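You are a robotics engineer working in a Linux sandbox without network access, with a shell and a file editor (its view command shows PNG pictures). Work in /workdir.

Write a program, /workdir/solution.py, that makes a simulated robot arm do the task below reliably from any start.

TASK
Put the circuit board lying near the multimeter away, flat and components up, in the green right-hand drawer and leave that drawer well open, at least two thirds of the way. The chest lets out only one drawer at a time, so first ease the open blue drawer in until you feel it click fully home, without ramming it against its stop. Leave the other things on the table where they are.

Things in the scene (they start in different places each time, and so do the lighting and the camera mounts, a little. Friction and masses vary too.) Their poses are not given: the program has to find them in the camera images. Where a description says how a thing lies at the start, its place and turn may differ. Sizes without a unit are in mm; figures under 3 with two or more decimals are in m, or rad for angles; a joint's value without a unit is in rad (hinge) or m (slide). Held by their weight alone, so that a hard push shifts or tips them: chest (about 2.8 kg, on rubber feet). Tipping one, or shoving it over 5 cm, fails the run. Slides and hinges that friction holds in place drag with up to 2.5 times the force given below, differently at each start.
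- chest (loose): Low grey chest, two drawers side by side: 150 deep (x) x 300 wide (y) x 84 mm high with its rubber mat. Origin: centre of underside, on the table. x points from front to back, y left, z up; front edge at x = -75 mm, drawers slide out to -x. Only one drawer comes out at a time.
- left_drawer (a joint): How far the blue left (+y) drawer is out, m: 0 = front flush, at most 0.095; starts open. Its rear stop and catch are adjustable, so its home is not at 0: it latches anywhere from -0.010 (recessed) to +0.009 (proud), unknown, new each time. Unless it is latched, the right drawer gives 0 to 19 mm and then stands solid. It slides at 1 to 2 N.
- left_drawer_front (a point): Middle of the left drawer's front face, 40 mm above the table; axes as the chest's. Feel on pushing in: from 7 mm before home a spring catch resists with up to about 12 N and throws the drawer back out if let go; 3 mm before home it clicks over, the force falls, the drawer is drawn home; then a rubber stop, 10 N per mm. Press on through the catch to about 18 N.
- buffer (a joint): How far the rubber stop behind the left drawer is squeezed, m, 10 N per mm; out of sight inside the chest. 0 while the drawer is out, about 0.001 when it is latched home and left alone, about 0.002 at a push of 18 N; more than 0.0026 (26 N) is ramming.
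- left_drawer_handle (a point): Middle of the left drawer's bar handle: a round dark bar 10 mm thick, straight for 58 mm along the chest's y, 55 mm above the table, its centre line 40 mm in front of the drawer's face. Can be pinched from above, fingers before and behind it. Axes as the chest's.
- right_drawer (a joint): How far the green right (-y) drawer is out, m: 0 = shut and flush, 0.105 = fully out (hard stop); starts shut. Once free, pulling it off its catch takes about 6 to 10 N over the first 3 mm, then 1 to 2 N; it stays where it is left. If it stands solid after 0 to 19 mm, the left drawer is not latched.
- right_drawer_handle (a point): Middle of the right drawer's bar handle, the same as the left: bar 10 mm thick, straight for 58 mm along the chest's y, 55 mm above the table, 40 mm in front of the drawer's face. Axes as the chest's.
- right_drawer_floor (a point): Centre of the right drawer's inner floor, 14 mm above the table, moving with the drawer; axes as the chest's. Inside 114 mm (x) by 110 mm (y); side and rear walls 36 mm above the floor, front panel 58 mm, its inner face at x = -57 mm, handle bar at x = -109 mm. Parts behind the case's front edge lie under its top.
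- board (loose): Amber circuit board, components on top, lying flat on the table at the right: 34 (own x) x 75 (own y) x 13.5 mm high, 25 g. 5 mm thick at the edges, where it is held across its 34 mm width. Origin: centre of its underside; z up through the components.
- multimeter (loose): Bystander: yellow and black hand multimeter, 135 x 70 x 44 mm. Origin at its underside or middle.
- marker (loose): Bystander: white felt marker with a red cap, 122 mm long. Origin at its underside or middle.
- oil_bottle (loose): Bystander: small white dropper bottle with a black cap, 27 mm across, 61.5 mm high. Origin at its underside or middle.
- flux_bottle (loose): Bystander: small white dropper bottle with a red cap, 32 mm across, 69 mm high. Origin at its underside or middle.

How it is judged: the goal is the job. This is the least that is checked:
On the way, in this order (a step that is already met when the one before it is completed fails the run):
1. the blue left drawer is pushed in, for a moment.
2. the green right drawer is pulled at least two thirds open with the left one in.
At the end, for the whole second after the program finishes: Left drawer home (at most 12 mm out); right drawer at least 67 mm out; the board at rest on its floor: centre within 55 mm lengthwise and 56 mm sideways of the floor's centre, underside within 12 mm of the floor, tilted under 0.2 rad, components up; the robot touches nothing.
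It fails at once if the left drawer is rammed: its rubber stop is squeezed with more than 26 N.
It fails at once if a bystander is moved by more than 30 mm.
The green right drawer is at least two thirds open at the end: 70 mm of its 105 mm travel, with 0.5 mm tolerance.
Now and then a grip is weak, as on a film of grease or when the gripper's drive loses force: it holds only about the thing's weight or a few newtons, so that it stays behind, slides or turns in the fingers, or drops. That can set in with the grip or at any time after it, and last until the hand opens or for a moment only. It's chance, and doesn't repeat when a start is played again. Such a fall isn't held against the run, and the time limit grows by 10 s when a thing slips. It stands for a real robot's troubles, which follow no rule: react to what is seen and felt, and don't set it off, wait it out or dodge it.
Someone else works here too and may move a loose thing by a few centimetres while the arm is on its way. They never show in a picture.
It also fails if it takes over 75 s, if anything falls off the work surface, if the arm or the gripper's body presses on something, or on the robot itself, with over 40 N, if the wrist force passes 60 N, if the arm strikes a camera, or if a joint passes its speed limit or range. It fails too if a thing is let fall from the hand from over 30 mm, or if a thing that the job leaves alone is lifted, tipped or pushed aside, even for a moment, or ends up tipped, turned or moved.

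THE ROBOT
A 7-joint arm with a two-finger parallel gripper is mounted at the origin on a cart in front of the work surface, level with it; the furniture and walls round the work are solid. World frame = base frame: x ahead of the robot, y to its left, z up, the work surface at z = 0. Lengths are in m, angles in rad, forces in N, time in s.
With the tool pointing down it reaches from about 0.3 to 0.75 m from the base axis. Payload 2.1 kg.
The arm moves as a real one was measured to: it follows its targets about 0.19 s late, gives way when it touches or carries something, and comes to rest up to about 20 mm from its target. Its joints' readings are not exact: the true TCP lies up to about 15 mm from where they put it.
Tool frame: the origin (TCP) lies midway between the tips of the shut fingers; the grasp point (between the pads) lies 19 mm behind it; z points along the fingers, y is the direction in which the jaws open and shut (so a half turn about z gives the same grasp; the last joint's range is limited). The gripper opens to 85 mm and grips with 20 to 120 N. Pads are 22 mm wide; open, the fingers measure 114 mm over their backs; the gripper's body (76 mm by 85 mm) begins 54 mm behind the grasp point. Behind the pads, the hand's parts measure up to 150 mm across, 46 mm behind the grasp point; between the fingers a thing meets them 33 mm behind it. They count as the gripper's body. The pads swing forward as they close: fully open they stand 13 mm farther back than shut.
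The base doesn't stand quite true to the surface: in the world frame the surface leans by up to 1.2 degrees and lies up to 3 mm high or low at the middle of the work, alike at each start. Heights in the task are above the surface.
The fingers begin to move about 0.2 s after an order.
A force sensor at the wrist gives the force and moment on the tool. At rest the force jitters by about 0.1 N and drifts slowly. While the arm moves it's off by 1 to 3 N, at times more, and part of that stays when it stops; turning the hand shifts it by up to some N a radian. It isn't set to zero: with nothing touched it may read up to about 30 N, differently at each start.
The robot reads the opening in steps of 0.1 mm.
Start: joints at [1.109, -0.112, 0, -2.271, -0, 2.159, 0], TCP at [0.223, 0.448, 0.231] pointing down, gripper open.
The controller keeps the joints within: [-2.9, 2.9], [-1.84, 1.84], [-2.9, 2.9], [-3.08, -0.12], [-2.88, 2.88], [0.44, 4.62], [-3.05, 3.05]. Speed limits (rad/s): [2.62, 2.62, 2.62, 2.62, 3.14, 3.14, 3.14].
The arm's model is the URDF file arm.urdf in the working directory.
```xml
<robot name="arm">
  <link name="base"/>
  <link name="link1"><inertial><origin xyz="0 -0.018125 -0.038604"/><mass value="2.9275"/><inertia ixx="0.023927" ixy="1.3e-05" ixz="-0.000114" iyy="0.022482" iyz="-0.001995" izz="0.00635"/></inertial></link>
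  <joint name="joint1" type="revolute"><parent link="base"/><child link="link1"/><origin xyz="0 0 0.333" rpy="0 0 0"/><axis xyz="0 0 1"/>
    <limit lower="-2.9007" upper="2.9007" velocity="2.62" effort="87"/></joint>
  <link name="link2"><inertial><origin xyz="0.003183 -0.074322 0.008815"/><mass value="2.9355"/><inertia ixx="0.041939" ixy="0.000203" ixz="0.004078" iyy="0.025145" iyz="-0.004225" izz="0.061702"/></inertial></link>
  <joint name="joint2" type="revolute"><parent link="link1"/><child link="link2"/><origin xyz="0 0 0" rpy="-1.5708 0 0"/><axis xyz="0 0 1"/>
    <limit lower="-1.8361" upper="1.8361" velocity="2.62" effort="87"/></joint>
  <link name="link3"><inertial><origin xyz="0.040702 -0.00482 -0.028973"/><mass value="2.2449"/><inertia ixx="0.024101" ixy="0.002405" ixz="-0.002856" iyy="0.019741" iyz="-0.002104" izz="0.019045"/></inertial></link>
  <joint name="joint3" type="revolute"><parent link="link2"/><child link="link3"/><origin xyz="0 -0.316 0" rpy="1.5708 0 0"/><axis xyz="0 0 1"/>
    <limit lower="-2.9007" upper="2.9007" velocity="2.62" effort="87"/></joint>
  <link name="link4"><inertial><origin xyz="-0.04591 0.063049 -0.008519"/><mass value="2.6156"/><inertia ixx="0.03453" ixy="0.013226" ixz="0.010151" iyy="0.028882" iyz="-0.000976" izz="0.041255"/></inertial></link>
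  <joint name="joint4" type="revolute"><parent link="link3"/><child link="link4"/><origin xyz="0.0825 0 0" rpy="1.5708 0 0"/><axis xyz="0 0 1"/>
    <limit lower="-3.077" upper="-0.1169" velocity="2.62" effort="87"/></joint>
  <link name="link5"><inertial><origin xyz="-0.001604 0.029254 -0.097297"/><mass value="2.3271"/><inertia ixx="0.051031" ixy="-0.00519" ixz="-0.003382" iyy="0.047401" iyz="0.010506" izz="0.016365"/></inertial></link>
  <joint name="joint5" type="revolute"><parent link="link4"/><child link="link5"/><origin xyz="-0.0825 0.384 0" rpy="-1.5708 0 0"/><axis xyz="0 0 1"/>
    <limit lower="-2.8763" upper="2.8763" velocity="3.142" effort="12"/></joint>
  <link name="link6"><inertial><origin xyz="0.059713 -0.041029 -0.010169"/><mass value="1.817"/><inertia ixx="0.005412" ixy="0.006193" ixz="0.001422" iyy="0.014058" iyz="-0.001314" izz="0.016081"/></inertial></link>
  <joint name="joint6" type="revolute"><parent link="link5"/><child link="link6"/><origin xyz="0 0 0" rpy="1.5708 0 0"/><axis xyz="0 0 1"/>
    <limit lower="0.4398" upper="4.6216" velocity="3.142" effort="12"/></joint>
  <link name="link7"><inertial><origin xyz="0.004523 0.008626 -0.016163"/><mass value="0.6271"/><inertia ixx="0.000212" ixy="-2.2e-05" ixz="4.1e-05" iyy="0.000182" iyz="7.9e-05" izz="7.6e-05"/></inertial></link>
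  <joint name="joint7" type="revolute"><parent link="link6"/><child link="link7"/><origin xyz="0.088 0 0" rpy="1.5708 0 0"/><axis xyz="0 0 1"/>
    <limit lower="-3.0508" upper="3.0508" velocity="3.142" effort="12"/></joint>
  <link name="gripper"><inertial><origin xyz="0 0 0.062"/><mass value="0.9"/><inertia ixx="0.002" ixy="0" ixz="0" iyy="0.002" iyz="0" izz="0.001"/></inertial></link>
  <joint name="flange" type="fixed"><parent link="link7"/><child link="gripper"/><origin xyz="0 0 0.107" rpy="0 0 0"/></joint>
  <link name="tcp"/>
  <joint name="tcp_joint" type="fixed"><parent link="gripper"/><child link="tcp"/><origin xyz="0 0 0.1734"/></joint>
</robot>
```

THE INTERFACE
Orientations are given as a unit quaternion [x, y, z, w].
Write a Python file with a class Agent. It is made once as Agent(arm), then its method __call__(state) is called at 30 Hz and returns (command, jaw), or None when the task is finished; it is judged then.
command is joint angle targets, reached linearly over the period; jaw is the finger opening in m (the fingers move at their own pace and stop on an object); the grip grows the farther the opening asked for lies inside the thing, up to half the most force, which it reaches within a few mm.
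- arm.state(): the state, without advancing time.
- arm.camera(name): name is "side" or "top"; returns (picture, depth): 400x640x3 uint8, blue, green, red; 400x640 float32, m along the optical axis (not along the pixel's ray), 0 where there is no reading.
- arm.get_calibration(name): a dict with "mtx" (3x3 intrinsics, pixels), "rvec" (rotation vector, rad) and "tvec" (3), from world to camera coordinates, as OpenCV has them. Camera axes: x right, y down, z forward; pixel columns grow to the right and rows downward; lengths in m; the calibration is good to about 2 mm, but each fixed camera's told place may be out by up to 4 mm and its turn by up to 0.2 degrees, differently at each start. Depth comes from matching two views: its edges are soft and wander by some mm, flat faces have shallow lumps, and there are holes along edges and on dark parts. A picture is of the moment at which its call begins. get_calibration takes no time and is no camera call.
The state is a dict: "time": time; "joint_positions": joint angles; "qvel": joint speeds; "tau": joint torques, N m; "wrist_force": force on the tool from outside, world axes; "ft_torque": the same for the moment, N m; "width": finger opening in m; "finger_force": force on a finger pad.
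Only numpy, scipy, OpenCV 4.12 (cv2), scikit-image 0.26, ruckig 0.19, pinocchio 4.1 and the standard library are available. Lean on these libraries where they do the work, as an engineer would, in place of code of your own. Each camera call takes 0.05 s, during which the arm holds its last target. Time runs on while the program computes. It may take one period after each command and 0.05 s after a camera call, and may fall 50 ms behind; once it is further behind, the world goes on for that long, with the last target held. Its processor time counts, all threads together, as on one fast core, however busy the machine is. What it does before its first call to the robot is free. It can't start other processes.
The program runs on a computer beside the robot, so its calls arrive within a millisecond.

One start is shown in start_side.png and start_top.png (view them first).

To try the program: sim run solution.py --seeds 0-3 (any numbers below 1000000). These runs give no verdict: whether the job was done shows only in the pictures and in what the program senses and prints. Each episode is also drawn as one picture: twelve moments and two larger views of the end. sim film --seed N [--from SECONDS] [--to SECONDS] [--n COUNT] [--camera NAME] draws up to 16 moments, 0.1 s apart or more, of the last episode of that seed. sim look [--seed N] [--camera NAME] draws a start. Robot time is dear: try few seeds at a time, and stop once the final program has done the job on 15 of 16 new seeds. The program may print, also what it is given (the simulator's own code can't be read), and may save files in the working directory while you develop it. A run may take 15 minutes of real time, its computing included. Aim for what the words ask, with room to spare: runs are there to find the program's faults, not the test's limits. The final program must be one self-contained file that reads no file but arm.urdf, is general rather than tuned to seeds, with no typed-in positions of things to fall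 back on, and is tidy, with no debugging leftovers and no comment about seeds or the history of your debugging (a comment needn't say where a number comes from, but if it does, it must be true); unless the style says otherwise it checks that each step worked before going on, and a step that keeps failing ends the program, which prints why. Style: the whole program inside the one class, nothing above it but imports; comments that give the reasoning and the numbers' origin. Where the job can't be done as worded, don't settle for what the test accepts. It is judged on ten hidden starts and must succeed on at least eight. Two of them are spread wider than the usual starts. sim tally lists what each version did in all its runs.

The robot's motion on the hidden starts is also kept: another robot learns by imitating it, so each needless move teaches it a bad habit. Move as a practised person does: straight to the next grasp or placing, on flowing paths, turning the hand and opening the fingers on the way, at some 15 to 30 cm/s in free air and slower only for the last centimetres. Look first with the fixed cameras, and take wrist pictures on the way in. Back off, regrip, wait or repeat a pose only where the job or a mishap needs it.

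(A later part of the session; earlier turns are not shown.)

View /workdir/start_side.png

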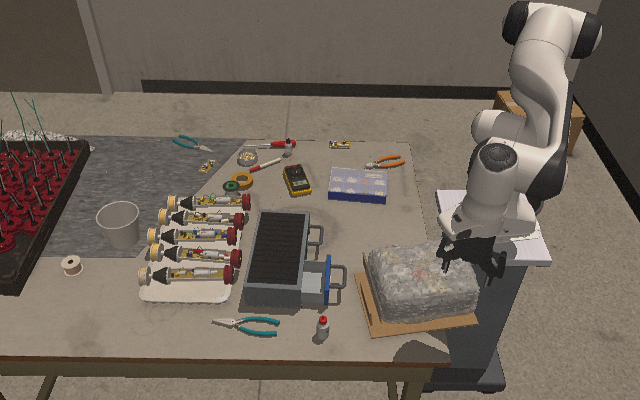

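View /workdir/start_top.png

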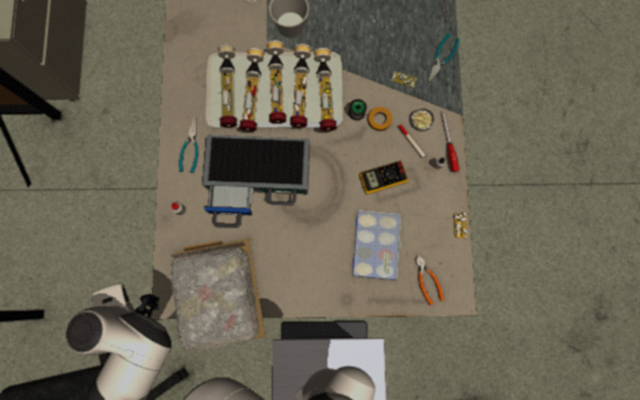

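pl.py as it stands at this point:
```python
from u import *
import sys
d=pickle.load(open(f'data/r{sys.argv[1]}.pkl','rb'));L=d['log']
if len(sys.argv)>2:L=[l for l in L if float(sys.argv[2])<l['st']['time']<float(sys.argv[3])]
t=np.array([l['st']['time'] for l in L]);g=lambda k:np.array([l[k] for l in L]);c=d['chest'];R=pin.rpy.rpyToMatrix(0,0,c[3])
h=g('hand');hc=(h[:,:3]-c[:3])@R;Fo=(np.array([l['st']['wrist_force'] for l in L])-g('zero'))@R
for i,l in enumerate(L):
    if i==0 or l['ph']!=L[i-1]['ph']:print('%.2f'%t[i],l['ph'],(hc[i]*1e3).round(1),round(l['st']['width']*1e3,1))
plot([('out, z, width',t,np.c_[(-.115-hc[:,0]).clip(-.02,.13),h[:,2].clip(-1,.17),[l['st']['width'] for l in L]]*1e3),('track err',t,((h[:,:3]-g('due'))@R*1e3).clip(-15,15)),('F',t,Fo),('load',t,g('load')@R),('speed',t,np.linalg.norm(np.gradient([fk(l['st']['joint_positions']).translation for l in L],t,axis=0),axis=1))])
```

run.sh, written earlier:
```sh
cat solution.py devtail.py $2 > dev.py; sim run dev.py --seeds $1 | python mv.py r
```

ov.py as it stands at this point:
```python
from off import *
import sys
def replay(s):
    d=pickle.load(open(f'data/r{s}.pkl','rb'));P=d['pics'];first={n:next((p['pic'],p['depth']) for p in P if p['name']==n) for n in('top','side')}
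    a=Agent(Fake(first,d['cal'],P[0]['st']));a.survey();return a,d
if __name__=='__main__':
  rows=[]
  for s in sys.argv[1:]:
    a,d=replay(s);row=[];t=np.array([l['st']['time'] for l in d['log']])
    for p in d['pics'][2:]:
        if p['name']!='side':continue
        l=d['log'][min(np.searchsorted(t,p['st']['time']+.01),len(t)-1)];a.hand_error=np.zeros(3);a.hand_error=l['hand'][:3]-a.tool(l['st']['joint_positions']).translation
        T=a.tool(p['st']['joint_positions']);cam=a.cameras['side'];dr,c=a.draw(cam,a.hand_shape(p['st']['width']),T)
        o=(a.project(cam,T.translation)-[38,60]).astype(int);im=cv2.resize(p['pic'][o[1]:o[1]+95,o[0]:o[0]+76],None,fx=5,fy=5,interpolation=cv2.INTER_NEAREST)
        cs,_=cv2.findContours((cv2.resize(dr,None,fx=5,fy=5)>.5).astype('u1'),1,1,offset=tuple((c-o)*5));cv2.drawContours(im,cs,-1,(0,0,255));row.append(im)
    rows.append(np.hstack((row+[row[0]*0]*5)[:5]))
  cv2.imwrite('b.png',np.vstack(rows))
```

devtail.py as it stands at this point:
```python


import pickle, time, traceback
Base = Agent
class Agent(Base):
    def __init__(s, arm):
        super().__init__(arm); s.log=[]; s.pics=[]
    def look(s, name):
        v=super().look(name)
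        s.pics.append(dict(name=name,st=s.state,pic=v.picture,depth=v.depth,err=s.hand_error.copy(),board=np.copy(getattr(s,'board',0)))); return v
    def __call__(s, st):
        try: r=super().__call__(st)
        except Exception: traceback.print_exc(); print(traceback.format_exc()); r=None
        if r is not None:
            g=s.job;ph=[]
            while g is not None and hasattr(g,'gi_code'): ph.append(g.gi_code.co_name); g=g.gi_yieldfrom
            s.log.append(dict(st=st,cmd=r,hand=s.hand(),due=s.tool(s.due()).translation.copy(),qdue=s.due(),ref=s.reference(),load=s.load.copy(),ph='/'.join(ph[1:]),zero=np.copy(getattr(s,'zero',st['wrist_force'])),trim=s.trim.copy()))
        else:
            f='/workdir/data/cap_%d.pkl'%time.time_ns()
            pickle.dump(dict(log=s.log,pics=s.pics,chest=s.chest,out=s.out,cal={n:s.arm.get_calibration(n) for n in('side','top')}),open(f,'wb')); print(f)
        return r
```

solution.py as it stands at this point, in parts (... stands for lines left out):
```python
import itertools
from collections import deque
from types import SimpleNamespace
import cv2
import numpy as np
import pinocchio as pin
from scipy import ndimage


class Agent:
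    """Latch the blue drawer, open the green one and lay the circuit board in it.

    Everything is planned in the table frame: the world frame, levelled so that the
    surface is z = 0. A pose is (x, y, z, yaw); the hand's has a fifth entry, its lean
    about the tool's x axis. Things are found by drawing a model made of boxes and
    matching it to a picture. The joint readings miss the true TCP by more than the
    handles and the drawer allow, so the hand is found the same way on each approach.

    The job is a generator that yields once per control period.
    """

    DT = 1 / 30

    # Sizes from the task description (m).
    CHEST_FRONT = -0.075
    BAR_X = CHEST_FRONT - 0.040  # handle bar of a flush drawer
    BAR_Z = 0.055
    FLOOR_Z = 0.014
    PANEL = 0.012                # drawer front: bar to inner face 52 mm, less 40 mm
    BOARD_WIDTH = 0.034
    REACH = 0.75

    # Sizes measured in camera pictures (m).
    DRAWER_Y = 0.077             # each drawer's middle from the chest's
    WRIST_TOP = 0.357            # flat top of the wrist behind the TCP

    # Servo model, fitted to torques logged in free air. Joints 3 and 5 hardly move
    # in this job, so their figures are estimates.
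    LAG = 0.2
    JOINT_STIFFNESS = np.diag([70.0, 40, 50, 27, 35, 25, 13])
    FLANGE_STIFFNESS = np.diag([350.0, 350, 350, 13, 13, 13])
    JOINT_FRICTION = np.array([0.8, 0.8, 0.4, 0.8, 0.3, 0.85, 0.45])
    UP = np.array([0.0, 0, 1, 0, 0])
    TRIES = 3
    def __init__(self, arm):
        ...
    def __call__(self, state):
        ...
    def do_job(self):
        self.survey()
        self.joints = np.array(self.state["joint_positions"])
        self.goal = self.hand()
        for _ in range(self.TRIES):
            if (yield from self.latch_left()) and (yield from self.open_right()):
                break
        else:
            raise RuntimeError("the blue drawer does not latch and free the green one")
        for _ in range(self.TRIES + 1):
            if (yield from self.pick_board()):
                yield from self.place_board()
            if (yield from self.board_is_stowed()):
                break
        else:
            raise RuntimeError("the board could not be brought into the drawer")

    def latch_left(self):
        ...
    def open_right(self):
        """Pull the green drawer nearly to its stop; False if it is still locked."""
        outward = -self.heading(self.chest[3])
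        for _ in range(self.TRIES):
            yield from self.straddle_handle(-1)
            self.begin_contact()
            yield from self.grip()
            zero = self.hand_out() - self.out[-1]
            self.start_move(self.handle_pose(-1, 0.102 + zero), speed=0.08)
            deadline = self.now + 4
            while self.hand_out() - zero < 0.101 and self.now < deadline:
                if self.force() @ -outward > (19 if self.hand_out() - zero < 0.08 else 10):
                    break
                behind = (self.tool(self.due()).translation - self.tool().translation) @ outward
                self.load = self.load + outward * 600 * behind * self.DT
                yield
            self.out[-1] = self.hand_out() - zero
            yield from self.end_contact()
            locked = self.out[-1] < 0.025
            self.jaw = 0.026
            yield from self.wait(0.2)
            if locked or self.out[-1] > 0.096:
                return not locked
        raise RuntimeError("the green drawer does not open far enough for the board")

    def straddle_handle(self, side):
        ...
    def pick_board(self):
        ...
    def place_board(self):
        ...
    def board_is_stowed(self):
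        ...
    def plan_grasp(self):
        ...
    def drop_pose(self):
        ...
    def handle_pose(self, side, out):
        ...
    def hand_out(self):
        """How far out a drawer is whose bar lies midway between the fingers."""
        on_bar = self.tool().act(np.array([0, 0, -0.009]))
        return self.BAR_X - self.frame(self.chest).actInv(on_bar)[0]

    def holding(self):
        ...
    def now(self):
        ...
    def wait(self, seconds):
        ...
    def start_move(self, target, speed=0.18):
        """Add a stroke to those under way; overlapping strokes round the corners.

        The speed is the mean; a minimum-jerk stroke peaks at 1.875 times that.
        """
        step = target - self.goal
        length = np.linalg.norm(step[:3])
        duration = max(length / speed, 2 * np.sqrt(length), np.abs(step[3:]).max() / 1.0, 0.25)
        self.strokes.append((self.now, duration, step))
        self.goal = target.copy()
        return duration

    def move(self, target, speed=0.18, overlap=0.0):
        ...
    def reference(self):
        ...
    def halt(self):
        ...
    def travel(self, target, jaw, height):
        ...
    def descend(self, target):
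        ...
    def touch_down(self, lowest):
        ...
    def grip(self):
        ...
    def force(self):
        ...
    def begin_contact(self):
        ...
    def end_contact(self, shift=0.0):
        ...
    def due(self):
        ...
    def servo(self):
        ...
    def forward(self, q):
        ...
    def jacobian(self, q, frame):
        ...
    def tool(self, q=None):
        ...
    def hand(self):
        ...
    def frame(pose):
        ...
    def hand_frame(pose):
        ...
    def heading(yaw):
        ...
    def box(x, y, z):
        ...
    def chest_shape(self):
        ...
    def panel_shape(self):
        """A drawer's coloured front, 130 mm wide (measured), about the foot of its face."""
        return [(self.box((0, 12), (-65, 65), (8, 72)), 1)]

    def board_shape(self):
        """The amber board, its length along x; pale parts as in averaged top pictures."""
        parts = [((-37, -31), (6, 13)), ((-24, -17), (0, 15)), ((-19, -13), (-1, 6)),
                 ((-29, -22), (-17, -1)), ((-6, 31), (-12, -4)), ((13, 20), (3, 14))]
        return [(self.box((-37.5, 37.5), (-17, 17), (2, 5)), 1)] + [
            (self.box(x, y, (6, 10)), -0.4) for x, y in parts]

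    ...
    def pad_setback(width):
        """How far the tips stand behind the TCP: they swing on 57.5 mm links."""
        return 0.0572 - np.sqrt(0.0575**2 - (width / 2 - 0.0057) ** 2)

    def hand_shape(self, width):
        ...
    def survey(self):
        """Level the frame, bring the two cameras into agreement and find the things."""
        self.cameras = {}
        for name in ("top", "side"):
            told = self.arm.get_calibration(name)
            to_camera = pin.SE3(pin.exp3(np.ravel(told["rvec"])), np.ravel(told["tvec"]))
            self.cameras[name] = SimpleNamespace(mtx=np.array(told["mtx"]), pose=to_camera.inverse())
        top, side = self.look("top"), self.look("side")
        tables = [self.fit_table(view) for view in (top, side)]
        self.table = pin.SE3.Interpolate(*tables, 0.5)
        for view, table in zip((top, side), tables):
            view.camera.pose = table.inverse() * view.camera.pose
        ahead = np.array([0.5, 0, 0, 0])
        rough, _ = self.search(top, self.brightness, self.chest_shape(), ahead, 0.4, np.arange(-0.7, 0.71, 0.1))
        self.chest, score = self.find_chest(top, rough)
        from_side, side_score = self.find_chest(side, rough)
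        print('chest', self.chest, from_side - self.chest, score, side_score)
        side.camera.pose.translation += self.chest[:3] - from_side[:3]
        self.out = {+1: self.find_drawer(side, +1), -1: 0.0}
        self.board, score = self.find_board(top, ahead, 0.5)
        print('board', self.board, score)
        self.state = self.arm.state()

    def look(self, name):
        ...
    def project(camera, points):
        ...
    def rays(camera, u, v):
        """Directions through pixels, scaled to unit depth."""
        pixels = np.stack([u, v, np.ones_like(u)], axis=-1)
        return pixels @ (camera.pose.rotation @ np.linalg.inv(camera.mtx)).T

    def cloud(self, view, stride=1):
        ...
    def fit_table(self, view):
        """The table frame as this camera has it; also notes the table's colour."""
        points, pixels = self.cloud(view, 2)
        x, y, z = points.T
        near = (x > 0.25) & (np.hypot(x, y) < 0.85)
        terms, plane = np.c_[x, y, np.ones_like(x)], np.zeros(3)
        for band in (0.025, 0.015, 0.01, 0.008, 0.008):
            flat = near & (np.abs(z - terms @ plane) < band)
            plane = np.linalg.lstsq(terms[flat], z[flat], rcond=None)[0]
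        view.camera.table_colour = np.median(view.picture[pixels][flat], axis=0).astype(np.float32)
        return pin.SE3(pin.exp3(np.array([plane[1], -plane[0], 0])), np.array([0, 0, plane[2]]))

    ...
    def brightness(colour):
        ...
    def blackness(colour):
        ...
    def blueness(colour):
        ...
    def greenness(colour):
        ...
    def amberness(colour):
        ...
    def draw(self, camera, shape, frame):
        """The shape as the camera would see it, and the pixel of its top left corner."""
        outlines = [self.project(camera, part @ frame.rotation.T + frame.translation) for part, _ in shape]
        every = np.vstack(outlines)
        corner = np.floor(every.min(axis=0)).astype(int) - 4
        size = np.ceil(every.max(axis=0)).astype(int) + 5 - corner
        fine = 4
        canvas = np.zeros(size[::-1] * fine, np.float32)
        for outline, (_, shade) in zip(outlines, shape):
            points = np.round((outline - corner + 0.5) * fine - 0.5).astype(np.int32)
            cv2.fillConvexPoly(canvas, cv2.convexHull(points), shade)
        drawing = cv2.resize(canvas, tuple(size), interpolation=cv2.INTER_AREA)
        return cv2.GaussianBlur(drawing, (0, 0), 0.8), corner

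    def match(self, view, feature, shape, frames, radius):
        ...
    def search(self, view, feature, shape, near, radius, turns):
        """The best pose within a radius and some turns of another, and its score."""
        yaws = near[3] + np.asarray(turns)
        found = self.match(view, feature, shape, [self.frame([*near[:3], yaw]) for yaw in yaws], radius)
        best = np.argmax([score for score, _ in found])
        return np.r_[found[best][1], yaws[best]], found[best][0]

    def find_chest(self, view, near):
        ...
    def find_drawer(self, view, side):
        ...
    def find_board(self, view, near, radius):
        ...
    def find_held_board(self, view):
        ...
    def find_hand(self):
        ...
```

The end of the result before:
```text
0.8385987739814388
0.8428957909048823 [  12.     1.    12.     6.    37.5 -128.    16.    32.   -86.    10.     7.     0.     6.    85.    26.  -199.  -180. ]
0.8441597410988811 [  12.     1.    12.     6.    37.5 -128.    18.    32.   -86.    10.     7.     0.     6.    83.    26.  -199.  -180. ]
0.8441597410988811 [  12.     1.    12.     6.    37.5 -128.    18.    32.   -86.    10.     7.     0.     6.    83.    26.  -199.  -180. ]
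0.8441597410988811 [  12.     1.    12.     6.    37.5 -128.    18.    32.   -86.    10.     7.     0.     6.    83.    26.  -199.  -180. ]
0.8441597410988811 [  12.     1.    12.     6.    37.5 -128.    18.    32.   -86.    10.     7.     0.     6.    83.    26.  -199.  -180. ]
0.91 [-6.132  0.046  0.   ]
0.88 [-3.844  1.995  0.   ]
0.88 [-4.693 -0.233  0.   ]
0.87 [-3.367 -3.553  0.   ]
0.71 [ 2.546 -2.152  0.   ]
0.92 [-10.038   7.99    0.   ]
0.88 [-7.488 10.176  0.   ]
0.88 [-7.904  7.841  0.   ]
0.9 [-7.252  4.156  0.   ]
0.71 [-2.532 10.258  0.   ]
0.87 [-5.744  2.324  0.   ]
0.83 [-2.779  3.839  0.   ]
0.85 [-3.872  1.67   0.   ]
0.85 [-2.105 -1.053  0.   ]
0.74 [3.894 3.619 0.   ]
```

```bash
cd /workdir; cat > solution.py <<'E'
import itertools
from collections import Counter, deque
from types import SimpleNamespace

import cv2
import numpy as np
import pinocchio as pin


class Agent:
    """Latch the blue drawer, open the green one and lay the circuit board in it.

    Everything is planned in the table frame: the world frame, levelled so that the
    surface is z = 0. A pose is (x, y, z, yaw); the hand's has a fifth entry, its lean
    about the tool's x axis. Things are found by drawing a model made of boxes and
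    matching it to a picture. The joint readings miss the true TCP by more than the
    handles and the drawer allow, so the hand is found the same way on each approach.

    The job is a generator that yields once per control period.
    """

    DT = 1 / 30
    LEFT, RIGHT = 1, -1
    UP = np.array([0.0, 0, 1, 0, 0])
    TRIES = 4

    # Sizes from the task description (m).
    CHEST_FRONT = -0.075
    BAR_X = CHEST_FRONT - 0.040  # handle bar of a flush drawer
    BAR_Z = 0.055
    FLOOR_Z = 0.014
    PANEL = 0.012                # drawer front: 52 mm from bar to inner face, less 40
    BOARD_WIDTH = 0.034
    REACH = 0.75

    # Sizes measured in camera pictures (m).
    DRAWER_Y = 0.077             # each drawer's middle from the chest's
    WRIST_TOP = 0.357            # flat top of the wrist, behind the TCP

    # Servo model, fitted to logged joint torques. Joint 3 hardly moves in this job,
    # so its figures are estimates.
    DELAY = 0.08
    JOINT_STIFFNESS = np.diag([65.0, 33, 30, 23, 36, 27, 12.5])
    JOINT_DAMPING = np.diag([7.0, 7, 1, 5, 3, 2, 1.3])
    FLANGE_STIFFNESS = np.diag([420.0, 420, 420, 12, 12, 12])
    FLANGE_DAMPING = np.diag([36.0, 36, 36, 1.3, 1.3, 1.3])
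    JOINT_FRICTION = np.array([0.7, 0.95, 0.5, 0.9, 0.7, 0.83, 0.45])

    def __init__(self, arm):
        cv2.setNumThreads(1)
        self.arm = arm
        self.model = pin.buildModelFromUrdf("arm.urdf")
        self.data = self.model.createData()
        self.tcp = self.model.getFrameId("tcp")
        self.flange = self.model.getFrameId("gripper")
        self.jaw = 0.085
        self.hand_error = np.zeros(3)   # TCP as seen, less TCP from the joint readings
        self.strokes = []               # moves under way: (start time, duration, step)
        self.load = np.zeros(3)         # force that the hand is to exert
        self.in_contact = False
        self.trim = np.zeros(7)         # integrated tracking error
        self.sliding = np.zeros(7)      # the way each joint last moved, -1 to 1
        self.history = deque(maxlen=8)  # (time due, joint reference)
        self.forces = deque(maxlen=6)   # the last 0.2 s of the wrist sensor
        self.latched = self.stowed = False
        self.job = self.do_job()

    def __call__(self, state):
        self.state = state
        self.forces.append(np.array(state["wrist_force"]))
        try:
            next(self.job)
        except StopIteration:
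            print("Done: the board lies in the open green drawer.")
            return None
        except RuntimeError as reason:
            print(f"Giving up: {reason}.")
            return None
        return self.servo(), self.jaw

    # ------------------------------------------------------------------ the job

    def do_job(self):
        """Always do the first step whose result is missing; each step checks its own."""
        self.survey()
        self.joints = np.array(self.state["joint_positions"])
        self.goal = self.hand()
        attempts = Counter()
        while True:
            # The 75 mm board has to pass between the case and the 12 mm drawer front;
            # once it is in, a good two thirds of the travel is enough.
            needed = 0.08 if self.stowed else 0.095
            if not self.latched:
                step, trouble = self.latch_left, "the blue drawer does not latch"
            elif self.out[self.RIGHT] < needed:
                step, trouble = self.open_right, "the green drawer does not open far enough"
            elif not self.stowed:
                step, trouble = self.stow_board, "the board does not get into the drawer"
            else:
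                return
            attempts[trouble] += 1
            if attempts[trouble] > self.TRIES:
                raise RuntimeError(f"{trouble} in {self.TRIES} tries")
            yield from step()

    def latch_left(self):
        """Slide the blue drawer in, then press it through its catch."""
        if not (yield from self.straddle_handle(self.LEFT)):
            return
        inward = self.heading(self.chest[3])
        self.begin_contact()
        # Loose round the 10 mm bar, so that the catch does not drag the arm into the
        # stop, yet narrow enough for the inner finger to clear the case.
        self.jaw = 0.014
        self.start_move(self.handle_pose(self.LEFT, 0.010), speed=0.06)
        yield from self.finish(early=0.35)
        # The push grows slowly. The click shows as a fall of the force, or as travel
        # under a force that sliding (5 N at most) cannot explain. The arm's delay adds
        # some 1 to 2 N to either limit, which stays clear of the 26 N of ramming.
        peak, caught_at, clicked = 0.0, None, False
        while peak < (16 if clicked else 20) and self.load @ inward < 40:
            self.load = self.load + inward * 13 * self.DT
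            yield
            push = -self.force() @ inward
            peak = max(peak, push)
            if peak > 7.5:
                caught_at = self.hand_out() if caught_at is None else caught_at
                clicked |= push < peak - 3 or caught_at - self.hand_out() > 0.005
        yield from self.wait(0.1)
        # The bar rests on the outer finger, 3 mm from the middle of the hand.
        self.out[self.LEFT] = self.hand_out() + 0.003
        # Home is at most 9 mm out. The proof is that the green drawer comes free.
        self.latched = peak >= 16 and self.out[self.LEFT] < 0.016
        self.jaw = 0.018
        yield from self.end_contact(-0.003 * inward)

    def open_right(self):
        """Pull the green drawer to just short of its stop at 105 mm."""
        if not (yield from self.straddle_handle(self.RIGHT)):
            return
        outward = -self.heading(self.chest[3])
        self.begin_contact()
        yield from self.grip()
        if self.state["width"] > 0.004:
            yield from self.pull(outward, 0.103)
        if self.state["width"] > 0.004 and self.out[self.RIGHT] < 0.025:
            # It stands solid: shut it again, so that the blue drawer can go home.
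            self.latched = False
            yield from self.end_contact()
            self.in_contact = True
            self.load = -6 * outward
            self.start_move(self.handle_pose(self.RIGHT, -0.003), speed=0.03)
            yield from self.finish(early=-0.3)
            self.out[self.RIGHT] = 0.0
        self.jaw = self.state["width"] + 0.016
        yield from self.end_contact()

    def pull(self, outward, wanted):
        """Draw the gripped drawer out, noting how far it comes."""
        def inner_pad():
            return self.hand_out() - self.state["width"] / 2

        shut = inner_pad() - self.out[self.RIGHT]
        stroke = outward * (wanted - self.out[self.RIGHT])
        self.start_move(np.r_[self.hand()[:3] + stroke, self.goal[3:]], speed=0.08)
        extra = 0.0
        while extra < 14:
            out = self.out[self.RIGHT] = inner_pad() - shut
            # Catch and drag take up to 15 N together, drag alone up to 5 N.
            if out > wanted - 0.002 or -self.force() @ outward > (18 if out < 0.06 else 10):
                break
            if self.remaining() < 0.1:
                extra += 12 * self.DT
            self.load = outward * ((6 if out < 0.002 else 2) + extra)
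            yield

    def straddle_handle(self, side):
        """Bring the fingers down before and behind a bar; False if they hit something."""
        # At 26 mm the inner finger, 14.5 mm thick, has 8 mm to the bar and 12 to the face.
        opening = 0.026
        yield from self.travel(self.plan_straddle(side, opening), opening)
        view = yield from self.find_hand()
        self.track_chest(view)
        if side == self.LEFT:
            self.track_drawer(view, side)
        bumped = yield from self.descend(self.plan_straddle(side, opening))
        return not bumped

    def stow_board(self):
        """One try at taking the board to the drawer, and a look at where it ends up."""
        grasp, opening = self.plan_grasp()
        yield from self.travel(grasp, opening)
        view = yield from self.find_hand()
        self.backdrop = view.picture
        self.track_drawer(view, self.RIGHT)
        if self.out[self.RIGHT] < 0.095:
            return
        # Someone may have moved the board while the arm was on its way.
        pose, score = self.find_board(view, self.board, 0.06)
        print('relook', self.board, pose - self.board, score)  #D
        if score > 0.55:
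            self.board = pose
        grasp, self.jaw = self.plan_grasp()
        if (yield from self.pick(grasp)):
            yield from self.place(grasp)
        yield from self.rise(0.11)
        yield from self.finish()
        yield from self.check_board()

    def pick(self, grasp):
        """Grip the board. Its edge is only 5 mm high, so the tips feel for the table."""
        setback = self.pad_setback(self.jaw)
        if not (yield from self.touch_down(grasp - setback * self.UP, 0.012)):
            return False
        # The tips swing forward as they close; the hand gives way by as much.
        swing = setback - self.pad_setback(self.BOARD_WIDTH)
        self.start_move(self.goal + swing * self.UP, speed=0.01)
        opening = self.jaw
        yield from self.grip()
        print('grip', self.hand() - grasp, self.state['width'], self.state['finger_force'])  #D
        if self.holding():
            return True
        self.jaw = opening
        yield from self.wait(0.4)
        return False

    def place(self, grasp):
        """Carry the board over the drawer, lower it until it touches and let go."""
        in_hand = self.frame(grasp).inverse() * self.frame(self.board)
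        yield from self.travel(self.drop_pose(in_hand), 0.0, stop=lambda: not self.holding())
        if not self.holding():
            self.brake()
            return
        view = yield from self.find_hand()
        self.track_chest(view)
        target = self.drop_pose(self.find_held_board(view, in_hand))
        for _ in range(self.TRIES):
            # The lowest rim is 36 mm above the floor: a touch below 22 mm is inside.
            if (yield from self.touch_down(target, 0.022)) or not self.holding():
                self.jaw = self.BOARD_WIDTH + 0.012
                yield from self.wait(0.3)
                return
            yield from self.rise(0.105)
            view = yield from self.find_hand()
            self.track_chest(view)
            self.track_drawer(view, self.RIGHT)
            target = self.drop_pose(self.find_held_board(view, in_hand))
        raise RuntimeError("the board keeps catching on the drawer's rim")

    def check_board(self):
        """See where the board lies, swinging the arm out of the top view only if needed."""
        view = self.look("side")
        self.track_drawer(view, self.RIGHT)
        below = np.r_[self.hand()[:2], 0, 0]
        below[2] = self.FLOOR_Z if self.in_drawer(below) else 0
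        pose, score = self.find_loose_board(view, below, 0.12)
        print('check', pose, score)  #D
        if score < 0.6:
            aside = pin.rpy.rpyToMatrix(0, 0, 0.7) @ self.goal[:3]
            yield from self.rise(0.2)
            self.start_move(np.r_[aside[:2], 0.2, self.goal[3] + 0.7, 0])
            yield from self.finish()
            view = self.look("top")
            pose, score = self.find_loose_board(view, below, 0.4)
            print('check top', pose, score)  #D
            if score < 0.55:
                raise RuntimeError("the board is not to be seen lying with its components up")
            self.map_obstacles(view, pose)
        self.board, self.stowed = pose, self.in_drawer(pose)

    def holding(self):
        """The soft pads read about 2.5 mm under the board's width (measured)."""
        return abs(self.state["width"] - self.BOARD_WIDTH) < 0.006

    def hand_out(self):
        """How far out a drawer is whose bar lies midway between the fingers."""
        return self.BAR_X - self.frame(self.chest).actInv(self.tool().translation)[0]

    def in_drawer(self, pose):
        """Whether a pose is on the green drawer's floor, 114 by 110 mm."""
        middle = self.BAR_X - self.out[self.RIGHT] + 0.109
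        offset = self.frame(self.chest).actInv(pose[:3]) - [middle, -self.DRAWER_Y, self.FLOOR_Z]
        return bool(np.abs(offset[:2]).max() < 0.05 and offset[2] < 0.014)

    # ----------------------------------------------------------------- planning

    def handle_pose(self, side, out):
        """Jaws across the bar, with the tips 10 mm below its centre line."""
        spot = np.array([self.BAR_X - out, side * self.DRAWER_Y, self.BAR_Z - 0.010])
        return np.r_[self.frame(self.chest).act(spot), self.chest[3] + np.pi / 2, 0]

    def plan_straddle(self, side, opening):
        """Upright if there is room, else leaning over the open drawer, away from clutter."""
        upright = self.handle_pose(side, self.out[side])
        ahead = (self.obstacles - upright[:3]) @ self.heading(self.chest[3])
        clutter = self.obstacles[ahead < -0.018]
        leans = (0, 0.1, 0.2) if self.out[side] > 0.04 else (0,)
        poses = [np.r_[upright[:4], lean] for lean in leans]
        print('straddle', [round(self.clearance(p, opening, clutter), 3) for p in poses])  #D
        return max(poses, key=lambda pose: min(self.clearance(pose, opening, clutter), 0.012))

    def plan_grasp(self):
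        """Across the board's middle with 13 mm to spare on each side, unless a neighbour
        calls for a narrower opening or a hold nearer one end."""
        # Of the two equal grasps take the one that turns the hand least between the
        # handle (yaw near 90 degrees) and the drawer (near 0) within joint 7's range.
        bearing = np.arctan2(self.board[1], self.board[0])
        highest = min(0.75 * np.pi, bearing + 2.6)
        if np.linalg.norm(self.goal[:2] - self.board[:2]) < 0.08:
            highest = min(self.goal[3] + np.pi / 2, bearing + 2.95)  # already there
        yaw = highest - (highest - self.board[3]) % np.pi
        choices = []
        for opening, shift in itertools.product((0.06, 0.053, 0.046), (0, -0.007, 0.007, -0.014, 0.014)):
            pose = np.r_[self.board[:3] + shift * self.heading(yaw), yaw, 0]
            room = min(self.clearance(pose, opening, self.obstacles), (opening - self.BOARD_WIDTH) / 2)
            choices.append((room - 0.3 * abs(shift), pose, opening))
        print('grasp', max(choices, key=lambda choice: choice[0]))  #D
        return max(choices, key=lambda choice: choice[0])[1:]

    def drop_pose(self, in_hand):
        """The hand's pose that centres the board in the open part of the drawer.

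        The board goes in lengthwise: with the jaws along the drawer the knuckles
        would not fit between the case and the drawer's front.
        """
        x = self.CHEST_FRONT - (self.out[self.RIGHT] - self.PANEL) / 2 - in_hand.translation[0]
        spot = np.array([x, -self.DRAWER_Y, self.FLOOR_Z])
        return np.r_[self.frame(self.chest).act(spot), self.chest[3], 0]

    def clearance(self, pose, opening, points):
        """The gap between the hand's outline (see hand_shape) and some depth points."""
        tool = self.hand_frame(pose)
        x, y, z = ((points - tool.translation) @ tool.rotation).T * 1000
        half = 500 * opening
        breadth = np.interp(-z, (37, 42, 70, 73), (11, 20, 20, 38))
        span = np.interp(-z, (40, 48, 88), (half + 15, half + 32, 64 + half / 4))
        gaps = np.sort(np.max([np.abs(x) - breadth, np.abs(y) - span, z], axis=0))
        return gaps[2] / 1000 if len(gaps) > 2 else np.inf  # two may be stray readings

    def crossing_height(self, target):
        """20 mm above everything near the way there, and above an open drawer's front."""
        way = target[:2] - self.goal[:2]
        offsets = self.obstacles[:, :2] - self.goal[:2]
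        along = np.clip(offsets @ way / (way @ way + 1e-9), 0, 1)
        near = np.linalg.norm(offsets - np.outer(along, way), axis=1) < 0.05
        return 0.02 + max(0.075, np.percentile(np.r_[self.obstacles[near, 2], 0], 98))

    # ------------------------------------------------------------------- motion

    @property
    def now(self):
        return self.state["time"]

    def wait(self, seconds):
        end = self.now + seconds
        while self.now < end:
            yield

    def start_move(self, target, speed=0.17):
        """Add a stroke to those under way; overlapping strokes round the corners.

        The speed is the mean; a minimum-jerk stroke peaks at 1.875 times that. Short
        strokes are held to 1.2 m/s^2, turns to a mean of 1 rad/s.
        """
        step = target - self.goal
        length = np.linalg.norm(step[:3])
        duration = max(length / speed, 2.2 * np.sqrt(length), np.abs(step[3:]).max(), 0.3)
        self.strokes.append((self.now, duration, step))
        self.goal = target.copy()

    def remaining(self):
        return max((start + duration - self.now for start, duration, _ in self.strokes), default=-1)

    def finish(self, early=0.0, stop=None):
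        """Run until the strokes have only a given time left; True if stopped before."""
        while self.remaining() > early:
            if stop and stop():
                return True
            yield
        return False

    def reference(self, time):
        pose = self.goal.copy()
        for start, duration, step in self.strokes:
            u = min(max((time - start) / duration, 0), 1)
            pose -= step * (1 - u**3 * (10 - 15 * u + 6 * u * u))
        return pose

    def halt(self):
        """Drop the strokes and stay where the hand is."""
        self.goal = np.r_[self.hand()[:3], self.reference(self.now)[3:]]
        self.strokes = []

    def brake(self):
        """Swap the strokes for the second half of one that has the present velocity."""
        pose, duration = self.reference(self.now), 0.6
        step = (self.reference(self.now + self.DT) - pose) / self.DT * duration / 1.875
        self.strokes = [(self.now - duration / 2, duration, step)]
        self.goal = pose + step / 2

    def rise(self, height, stop=None):
        """Start straight up; the next stroke may begin when half the way is done."""
        self.in_contact = False
        if self.goal[2] < height:
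            self.start_move(self.goal + (height - self.goal[2]) * self.UP)
            return (yield from self.finish(self.remaining() / 2, stop))
        return False

    def travel(self, target, jaw, stop=None):
        """Arc over to above a pose, returning in time to look before the arrival."""
        height = self.crossing_height(target)
        if (yield from self.rise(height, stop)):
            return
        self.jaw = jaw
        self.start_move(np.r_[target[:2], height, target[3:]])
        yield from self.finish(0.65, stop)

    def line_up(self, target):
        """Steer over a pose that the last look corrected, until it is safe to go down."""
        self.start_move(np.r_[target[:2], self.goal[2], target[3:]])
        yield from self.finish(early=0.35)
        self.zero = np.mean(self.forces, axis=0)

    def bumped(self):
        """Well above the sensor's error of 1 to 3 N on a moving arm."""
        return self.force()[2] > 7

    def descend(self, target):
        """Go down to a pose in free air; True if something was in the way."""
        yield from self.line_up(target)
        self.start_move(target, speed=0.1)
        if (yield from self.finish(-0.05, self.bumped)):
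            print('BUMP', self.hand() - target)  #D
            self.halt()
            return True
        return False

    def touch_down(self, target, tolerance):
        """Go down until something is felt; True if that is at the target's height."""
        yield from self.line_up(target)
        self.start_move(target + 0.014 * self.UP, speed=0.11)
        if not (yield from self.finish(0.4, self.bumped)):
            self.start_move(target - 0.014 * self.UP, speed=0.018)
            if not (yield from self.finish(self.remaining() - 0.4, self.bumped)):
                self.zero = np.median(self.forces, axis=0)
                yield from self.finish(stop=lambda: self.force()[2] > 3)
        self.halt()
        self.goal[2] -= 0.001
        self.in_contact = True
        print('touch', round(self.now, 2), (self.hand() - target) * 1000, self.force())  #D
        return self.hand()[2] - target[2] < tolerance

    def grip(self):
        """Close, and wait until the fingers, which start 0.2 s late, have stopped."""
        self.jaw = 0.0
        yield from self.wait(0.28)
        width = np.inf
        while width - self.state["width"] > 0.0005:
            width = self.state["width"]
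            yield from self.wait(0.06)

    def force(self):
        return self.forces[-1] - self.zero

    def begin_contact(self):
        self.zero = np.mean(self.forces, axis=0)
        self.in_contact = True

    def end_contact(self, shift=(0, 0, 0)):
        """Take the strain out of the arm, so that it does not spring when it lets go."""
        self.goal, self.strokes = self.reference(self.now), []
        self.start_move(np.r_[self.hand()[:3] + shift, self.goal[3:]])
        for load in np.linspace(self.load, np.zeros(3), 9)[1:]:
            self.load = load
            yield
        self.in_contact = False

    def due(self):
        """The joint angles that the arm should have reached by now."""
        times, angles = zip(*self.history)
        return np.array([np.interp(self.now, times, joint) for joint in np.transpose(angles)])

    def servo(self):
        """Joint targets that make the soft, sticky arm follow the strokes.

        The arm acts as a spring between target and position, so the target leads by
        the stretch that inertia, damping, friction and the wanted force call for.
        """
        before, q, after = (self.inverse(self.reference(self.now + k * self.DT)) for k in range(3))
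        velocity = (after - before) / (2 * self.DT)
        acceleration = (after - 2 * q + before) / self.DT**2
        self.sliding = np.clip(self.sliding + velocity * self.DT / 0.003, -1, 1)
        self.joints = q
        self.history.append((self.now + self.DT + self.DELAY, q))
        # What the model misses is integrated away, but not the error from a contact
        # or from the pause of a camera call.
        if not self.in_contact and self.now > self.looked_at + 0.3:
            behind = np.clip(self.due() - self.state["joint_positions"], -0.015, 0.015)
            self.trim = np.clip(self.trim + 2.5 * self.DT * behind, -0.06, 0.06)
        flange = self.jacobian(q, self.flange)
        stiffness = self.JOINT_STIFFNESS + flange.T @ self.FLANGE_STIFFNESS @ flange
        damping = self.JOINT_DAMPING + flange.T @ self.FLANGE_DAMPING @ flange
        torque = (pin.crba(self.model, self.data, q) @ acceleration + damping @ velocity
                  + self.JOINT_FRICTION * self.sliding + self.jacobian(q, self.tcp)[:3].T @ self.load)
        command = q + self.trim + np.linalg.solve(stiffness, torque)
        return np.clip(command, self.model.lowerPositionLimit + 0.03, self.model.upperPositionLimit - 0.03)

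    # --------------------------------------------------------------- kinematics

    def forward(self, q):
        pin.framesForwardKinematics(self.model, self.data, np.asarray(q))
        return self.data.oMf[self.tcp].copy()

    def jacobian(self, q, frame):
        return pin.computeFrameJacobian(self.model, self.data, q, frame, pin.LOCAL_WORLD_ALIGNED)

    def inverse(self, pose):
        """Newton steps from the last answer; a seventh equation holds joint 3 at zero."""
        target = self.table * self.hand_frame(pose - np.r_[self.hand_error, 0, 0])
        q = self.joints
        for _ in range(3):
            at = self.forward(q)
            error = np.r_[target.translation - at.translation, pin.log3(target.rotation @ at.rotation.T), -q[2]]
            q = q + np.linalg.solve(np.vstack([self.jacobian(q, self.tcp), np.eye(7)[2]]), error)
        return q

    def tool(self):
        """The tool frame from the joint readings, corrected by the last look at the hand."""
        tool = self.table.inverse() * self.forward(self.state["joint_positions"])
        return pin.SE3(tool.rotation, tool.translation + self.hand_error)

    def hand(self):
        tool = self.tool()
        lean, _, yaw = pin.rpy.matrixToRpy(tool.rotation @ np.diag([1.0, -1, -1]))
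        return np.r_[tool.translation, yaw, lean]

    @staticmethod
    def frame(pose):
        return pin.SE3(pin.rpy.rpyToMatrix(0, 0, pose[3]), np.array(pose[:3]))

    @staticmethod
    def hand_frame(pose):
        return pin.SE3(pin.rpy.rpyToMatrix(np.pi + pose[4], 0, pose[3]), np.array(pose[:3]))

    @staticmethod
    def heading(yaw):
        return np.array([np.cos(yaw), np.sin(yaw), 0])

    # ------------------------------------------------------------------- shapes
    # A shape is a list of (corners of a convex part, shade), drawn in that order.
    # Sizes are written in mm and returned in m.

    @staticmethod
    def box(x, y, z):
        return np.array(list(itertools.product(x, y, z))) / 1000

    @staticmethod
    def placed(shape, frame):
        return [(part @ frame.rotation.T + frame.translation, shade) for part, shade in shape]

    def chest_shape(self):
        """The pale top and the black mat on it (mat measured in pictures)."""
        return [(self.box((-75, 75), (-150, 150), (82,)), 0.3),
                (self.box((-64, 64), (-136, 136), (82, 84)), -1)]

    def panel_shape(self):
        """A drawer's coloured front, 130 mm wide (measured), about the foot of its face."""
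        return [(self.box((0, 12), (-65, 65), (8, 72)), 1)]

    def board_shape(self):
        """The amber board, its length along x; pale parts as in averaged top pictures."""
        parts = [((-37, -31), (6, 13)), ((-24, -17), (0, 15)), ((-19, -13), (-1, 6)),
                 ((-29, -22), (-17, -1)), ((-6, 31), (-12, -4)), ((13, 20), (3, 14))]
        plate = self.box((-37.5, 37.5), (-17, 17), (2, 5))
        return [(plate, 1)] + [(self.box(x, y, (6, 10)), -0.4) for x, y in parts]

    @staticmethod
    def pad_setback(width):
        """How far the tips stand behind the TCP: they swing on 57.5 mm links."""
        return 0.0572 - np.sqrt(0.0575**2 - (width / 2 - 0.0057) ** 2)

    def hand_shape(self, width):
        """The black gripper in the tool frame, and the white wrist that hides part of it.

        The pivots are those of a Robotiq 2F-85, which agree with the robot's
        description; the thicknesses were fitted to side pictures.
        """
        half, tip = 500 * width, -1000 * self.pad_setback(width)
        swing = 0.58 - np.arcsin((half - 5.7) / 57.5)
        inner, outer = (half + 7.5, tip - 44.5), (half + 25.5, tip - 51)
        knuckle = (30.6 + 31.7 * np.cos(swing), -107.7 + 31.7 * np.sin(swing))
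        # Each link: its two ends (y, z) and half its breadth along x.
        links = [((13.2, -101.7), inner, 12), ((30.6, -107.7), knuckle, 2),
                 (knuckle, outer, 12), (outer, inner, 6)]
        circle = [(np.cos(a), np.sin(a)) for a in np.arange(12) * np.pi / 6]

        def cylinder(radius, levels):
            return np.array([(radius * c, radius * s, z) for c, s in circle for z in levels]) / 1000

        black = [cylinder(37.5, (-173, -128)), self.box((-18, 18), (-32, 32), (-150, -86))]
        for side in (-1, 1):
            black.append(self.box((-10, 10), (side * (half + 7), side * (half + 14)), (tip - 40, tip)))
            black += [np.array([(x, side * (y + 6 * c), z + 6 * s) for y, z in ends
                                for c, s in circle for x in (-breadth, breadth)]) / 1000
                      for *ends, breadth in links]
        lug = self.box((30, 83), (-26, 26), (-219, -199)) @ pin.rpy.rpyToMatrix(0, 0, np.pi / 4).T
        return [(part, 1) for part in black] + [(cylinder(42, (-180,)), 0), (lug, 0)]

    # ----------------------------------------------------------- finding things
    # A score is a normalised correlation; a clear view of a thing gives 0.7 to 0.95.

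    def survey(self):
        """Level the frame, bring the two cameras into agreement and find the things."""
        self.cameras = {}
        for name in ("top", "side"):
            told = self.arm.get_calibration(name)
            to_camera = pin.SE3(pin.exp3(np.ravel(told["rvec"])), np.ravel(told["tvec"]))
            self.cameras[name] = SimpleNamespace(mtx=np.array(told["mtx"]), pose=to_camera.inverse())
        top, side = self.look("top"), self.look("side")
        tables = [self.fit_table(view) for view in (top, side)]
        self.table = pin.SE3.Interpolate(*tables, 0.5)
        for view, table in zip((top, side), tables):
            view.camera.pose = table.inverse() * view.camera.pose
        self.backdrop = side.picture

        # The first searches cover the whole of the arm's reach.
        middle, radius = np.array([2 / 3 * self.REACH, 0, 0, 0]), 2 / 3 * self.REACH
        rough, _ = self.search(top, self.brightness, self.chest_shape(), middle, radius,
                               np.linspace(-0.8, 0.8, 17))
        self.chest, top_score = self.find_chest(top, rough, 0.08)
        from_side, side_score = self.find_chest(side, rough, 0.08)
        print('chest', self.chest, from_side - self.chest, top_score, side_score)  #D
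        if min(top_score, side_score) < 0.5:
            raise RuntimeError("the chest is not to be seen")
        side.camera.pose.translation += self.chest[:3] - from_side[:3]
        self.chest[3] = (self.chest[3] + from_side[3]) / 2

        self.out = {self.RIGHT: 0.0}
        if not self.track_drawer(side, self.LEFT):
            raise RuntimeError("the blue drawer is not to be seen")
        self.board, score = self.find_board(top, middle, radius)
        print('board', self.board, score)  #D
        if score < 0.55:
            raise RuntimeError("the board is not to be seen")
        self.map_obstacles(top, self.board)
        self.state = self.arm.state()

    def fit_table(self, view):
        """The table frame as this camera has it; also notes the table's colour."""
        points, pixels = self.cloud(view)
        x, y, z = points.T
        near = (x > 0.25) & (np.hypot(x, y) < 0.85)
        terms, plane = np.c_[x, y, np.ones_like(x)], np.zeros(3)
        for band in (0.025, 0.015, 0.01, 0.006, 0.006):
            flat = near & (np.abs(z - terms @ plane) < band)
            plane = np.linalg.lstsq(terms[flat], z[flat], rcond=None)[0]
        view.camera.table_colour = np.median(view.picture[pixels][flat], axis=0).astype(np.float32)
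        return pin.SE3(pin.exp3(np.array([plane[1], -plane[0], 0])), np.array([0, 0, plane[2]]))

    def map_obstacles(self, view, board):
        """Depth points above the table's noise, without the board and the raised arm."""
        points, _ = self.cloud(view)
        points = points[(points[:, 2] > 0.01) & (points[:, 2] < 0.17)]
        local = (points - board[:3]) @ self.frame(board).rotation
        self.obstacles = points[(np.abs(local) > [0.042, 0.022, 0.02]).any(axis=1)]

    def find_chest(self, view, near, turn):
        turns = np.arange(-turn, turn + 0.005, 0.01)
        return self.search(view, self.brightness, self.chest_shape(), near, 0.025, turns)

    def track_chest(self, view):
        """Follow the chest if it has shifted by more than a partly hidden view can feign."""
        pose, _ = self.search(view, self.brightness, self.chest_shape(), self.chest, 0.06, [0])
        print('track', (pose - self.chest) * 1000, _)  #D
        if np.linalg.norm(pose[:2] - self.chest[:2]) > 0.005:
            pose, score = self.find_chest(view, pose, 0.2)
            if score > 0.6:
                self.chest = pose

    def track_drawer(self, view, side):
        """Measure how far out a drawer is, if its coloured front shows; say if it does."""
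        chest = self.frame(self.chest)
        halfway = chest.act(np.array([self.CHEST_FRONT - 0.05, side * self.DRAWER_Y, 0]))
        feature = self.blueness if side == self.LEFT else self.greenness
        pose = np.r_[halfway, self.chest[3]]
        for radius in (0.065, 0.01):
            pose, score = self.search(view, feature, self.panel_shape(), pose, radius, [0])
        x, y, _ = chest.actInv(pose[:3])
        seen = score > 0.7 and abs(y - side * self.DRAWER_Y) < 0.02
        print('drawer', side, self.out.get(side), round(self.CHEST_FRONT - x, 4), round(y, 4), round(score, 2))  #D
        if seen:
            self.out[side] = self.CHEST_FRONT - x
        return seen

    def find_board(self, view, near, radius):
        shape = self.board_shape()
        rough, _ = self.search(view, self.amberness, shape, near, radius, np.arange(24) * np.pi / 12)
        return self.search(view, self.amberness, shape, rough, 0.008, np.linspace(-0.16, 0.16, 9))

    def find_loose_board(self, view, near, radius):
        """Find a board that may lie on top of something: depth tells how high."""
        pose, _ = self.find_board(view, near, radius)
        points, pixels = self.cloud(view)
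        centre = self.project(view.camera, pose[:3] + [0, 0, 0.005])
        heights = points[np.hypot(pixels[1] - centre[0], pixels[0] - centre[1]) < 4, 2]
        # Depth has lumps of some mm, so it only counts when it is clearly different.
        level = max(np.median(heights) - 0.006, 0) if len(heights) else pose[2]
        print('level', level)  #D
        if abs(level - pose[2]) > 0.012:
            ray = pose[:3] - view.camera.pose.translation
            pose[:3] += ray * (level - pose[2]) / ray[2]
        return self.find_board(view, pose, 0.01)

    def find_held_board(self, view, in_hand):
        """Where the board sits along its length between the fingers, which hide its middle."""
        hand = self.frame(self.hand())
        finger = [(self.box((-11, 11), (17, 31), (0, 40)), 0)]
        guesses = [pin.SE3(in_hand.rotation, np.array([x, 0, 0])) for x in np.arange(-0.03, 0.031, 0.005)]
        found = []
        for guess in guesses:
            shape = self.placed(self.placed(self.board_shape(), guess) + finger, hand)
            found += self.match(view, self.amberness, [shape], (hand * guess).translation, 0.004, self.backdrop)
        score, seen = max(found, key=lambda match: match[0])
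        print('held', in_hand.translation * 1000, hand.actInv(seen) * 1000, score)  #D
        return pin.SE3(in_hand.rotation, hand.actInv(seen)) if score > 0.45 else in_hand

    def find_hand(self):
        """Correct the TCP: its height from the wrist's depth in the top view, the rest
        from the gripper's outline in the side view, which is returned."""
        points, _ = self.cloud(self.look("top"))
        tool = self.tool()
        x, y, z = ((points - tool.translation) @ tool.rotation).T
        higher = -z - self.WRIST_TOP
        cap = (np.hypot(x, y) < 0.025) & (np.abs(higher) < 0.03)
        if cap.sum() > 10:
            self.correct_hand([0, 0, np.median(higher[cap])])
        # Two calls in a row would hold the target long enough for the arm to falter.
        yield from self.wait(0.2)
        view = self.look("side")
        tool = self.tool()
        shape = self.placed(self.hand_shape(self.state["width"]), tool)
        (score, seen), = self.match(view, self.blackness, [shape], tool.translation, 0.025, self.backdrop)
        if score > 0.5:
            self.correct_hand(seen - tool.translation)
        print('hand', round(self.now, 2), self.hand_error * 1000, cap.sum(), round(score, 2))  #D
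        return view

    def correct_hand(self, error):
        """The goal shifts with the estimate, so that the joint targets do not jump."""
        self.hand_error += error
        self.goal[:3] += error

    # ------------------------------------------------------------ picture tools

    def look(self, name):
        """Take a picture, and bring the state up to its moment."""
        self.state = self.arm.state()
        self.looked_at = self.now
        picture, depth = self.arm.camera(name)
        return SimpleNamespace(camera=self.cameras[name], picture=picture, depth=depth)

    @staticmethod
    def project(camera, points):
        rays = (points - camera.pose.translation) @ camera.pose.rotation @ camera.mtx.T
        return rays[..., :2] / rays[..., 2:]

    @staticmethod
    def rays(camera, u, v):
        """Directions through pixels, scaled to unit depth."""
        pixels = np.stack([u, v, np.ones_like(u)], axis=-1)
        return pixels @ (camera.pose.rotation @ np.linalg.inv(camera.mtx)).T

    def cloud(self, view):
        """Points from every second pixel of the smoothed depth, and those pixels."""
        depth = cv2.medianBlur(view.depth, 3)
        v, u = np.multiply(np.nonzero(depth[::2, ::2]), 2)
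        return view.camera.pose.translation + self.rays(view.camera, u, v) * depth[v, u, None], (v, u)

    # Features take colours divided by the table's, which cancels the light's tint and
    # strength. The hues are ratios, so that they last in a shadow.

    @staticmethod
    def brightness(colour):
        return np.minimum(colour.mean(axis=2), 1)

    @staticmethod
    def blackness(colour):
        return np.clip((0.55 - colour.max(axis=2)) / 0.3, 0, 1)

    @staticmethod
    def blueness(colour):
        return np.clip((colour[..., 0] - colour[..., 2]) / (colour.sum(axis=2) + 0.2), 0.05, 0.3)

    @staticmethod
    def greenness(colour):
        blue, green, red = cv2.split(colour)
        return np.clip((green - (2 * red + blue) / 3) / (red + green + blue + 0.2), 0.02, 0.15)

    @staticmethod
    def amberness(colour):
        blue, green, red = cv2.split(cv2.GaussianBlur(colour, (0, 0), 0.6))
        return np.clip((np.minimum(red, green) - blue) / (red + green + blue + 0.2), -0.05, 0.25)

    def draw(self, camera, shape):
        """The shape as the camera would see it, and the pixel of its top left corner."""
        outlines = [self.project(camera, part) for part, _ in shape]
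        every = np.vstack(outlines)
        corner = np.floor(every.min(axis=0)).astype(int) - 4
        size = np.ceil(every.max(axis=0)).astype(int) + 5 - corner
        fine = 4
        canvas = np.zeros(size[::-1] * fine, np.float32)
        for outline, (_, shade) in zip(outlines, shape):
            points = np.round((outline - corner + 0.5) * fine - 0.5).astype(np.int32)
            cv2.fillConvexPoly(canvas, cv2.convexHull(points), shade)
        drawing = cv2.resize(canvas, tuple(size), interpolation=cv2.INTER_AREA)
        return cv2.GaussianBlur(drawing, (0, 0), 0.8), corner

    def match(self, view, feature, shapes, origin, radius, backdrop=None):
        """Slide each shape horizontally to its best fit: a list of (score, new origin).

        What an earlier picture (the backdrop) already showed counts only half.
        """
        camera = view.camera
        eye = camera.pose.translation
        drawings = [self.draw(camera, shape) for shape in shapes]
        slack = int(radius * camera.mtx[0, 0] / camera.pose.actInv(origin)[2]) + 2
        low = np.min([corner for _, corner in drawings], axis=0) - slack
        size = np.max([corner + d.shape[::-1] for d, corner in drawings], axis=0) + slack - low

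        def cut(picture):
            patch = cv2.getRectSubPix(picture, tuple(size), tuple(low + (size - 1) / 2))
            return feature(patch / camera.table_colour)

        image = cut(view.picture)
        if backdrop is not None:
            image -= np.maximum(np.minimum(image, cut(backdrop)), 0) / 2
        # Only places within reach count, which rules out look-alikes farther back.
        rim = np.array([(self.REACH + 0.04) * self.heading(a) for a in np.linspace(-1.3, 1.3, 15)])
        rim = self.project(camera, rim + [0, 0, origin[2]])
        found = []
        for drawing, corner in drawings:
            scores = cv2.matchTemplate(image, drawing, cv2.TM_CCOEFF_NORMED)
            first = self.project(camera, origin) + low - corner
            scores *= cv2.fillConvexPoly(np.zeros_like(scores), (rim - first).astype(np.int32), 1)
            _, score, _, (u, v) = cv2.minMaxLoc(scores[1:-1, 1:-1])
            # A parabola through the peak's neighbours gives the fraction of a pixel.
            around = np.array([scores[v + 1, u:u + 3], scores[v:v + 3, u + 1]])
            slope = around @ [-0.5, 0, 0.5]
            between = np.clip(slope / np.maximum(around @ [-1, 2, -1], 1e-6), -0.5, 0.5)
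            ray = self.rays(camera, *(first + [u + 1, v + 1] + between))
            found.append((score + slope @ between / 2, eye + ray * (origin[2] - eye[2]) / ray[2]))
        return found

    def search(self, view, feature, shape, near, radius, turns):
        """The best pose within a radius and some turns of another, and its score."""
        yaws = near[3] + np.asarray(turns)
        shapes = [self.placed(shape, self.frame([*near[:3], yaw])) for yaw in yaws]
        found = self.match(view, feature, shapes, near[:3], radius)
        best = np.argmax([score for score, _ in found])
        return np.r_[found[best][1], yaws[best]], found[best][0]
E
sed -i 's/due=s.tool(s.due()).translation.copy()/due=(s.table.inverse()*s.forward(s.due())).translation+s.hand_error/; s/s.reference()/s.reference(s.now)/; s/^Base = Agent/Base = Agent; np.set_printoptions(precision=4,suppress=True,linewidth=160)/' devtail.py
python - <<'E'
s=open('ov.py').read()
s=s.replace("a.hand_error=l['hand'][:3]-a.tool(l['st']['joint_positions'])","a.state=p['st'];a.hand_error=l['err'] ;a.tool()").replace("a.tool(p['st']['joint_positions'])","a.tool()")
open('ov.py','w').write(s)
s=open('devtail.py').read().replace("dict(st=st,cmd=r,","dict(st=s.state,cmd=r,err=s.hand_error.copy(),");open('devtail.py','w').write(s)
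E
sh run.sh 2; python pl.py 2; python ov.py 2 >/dev/null
```

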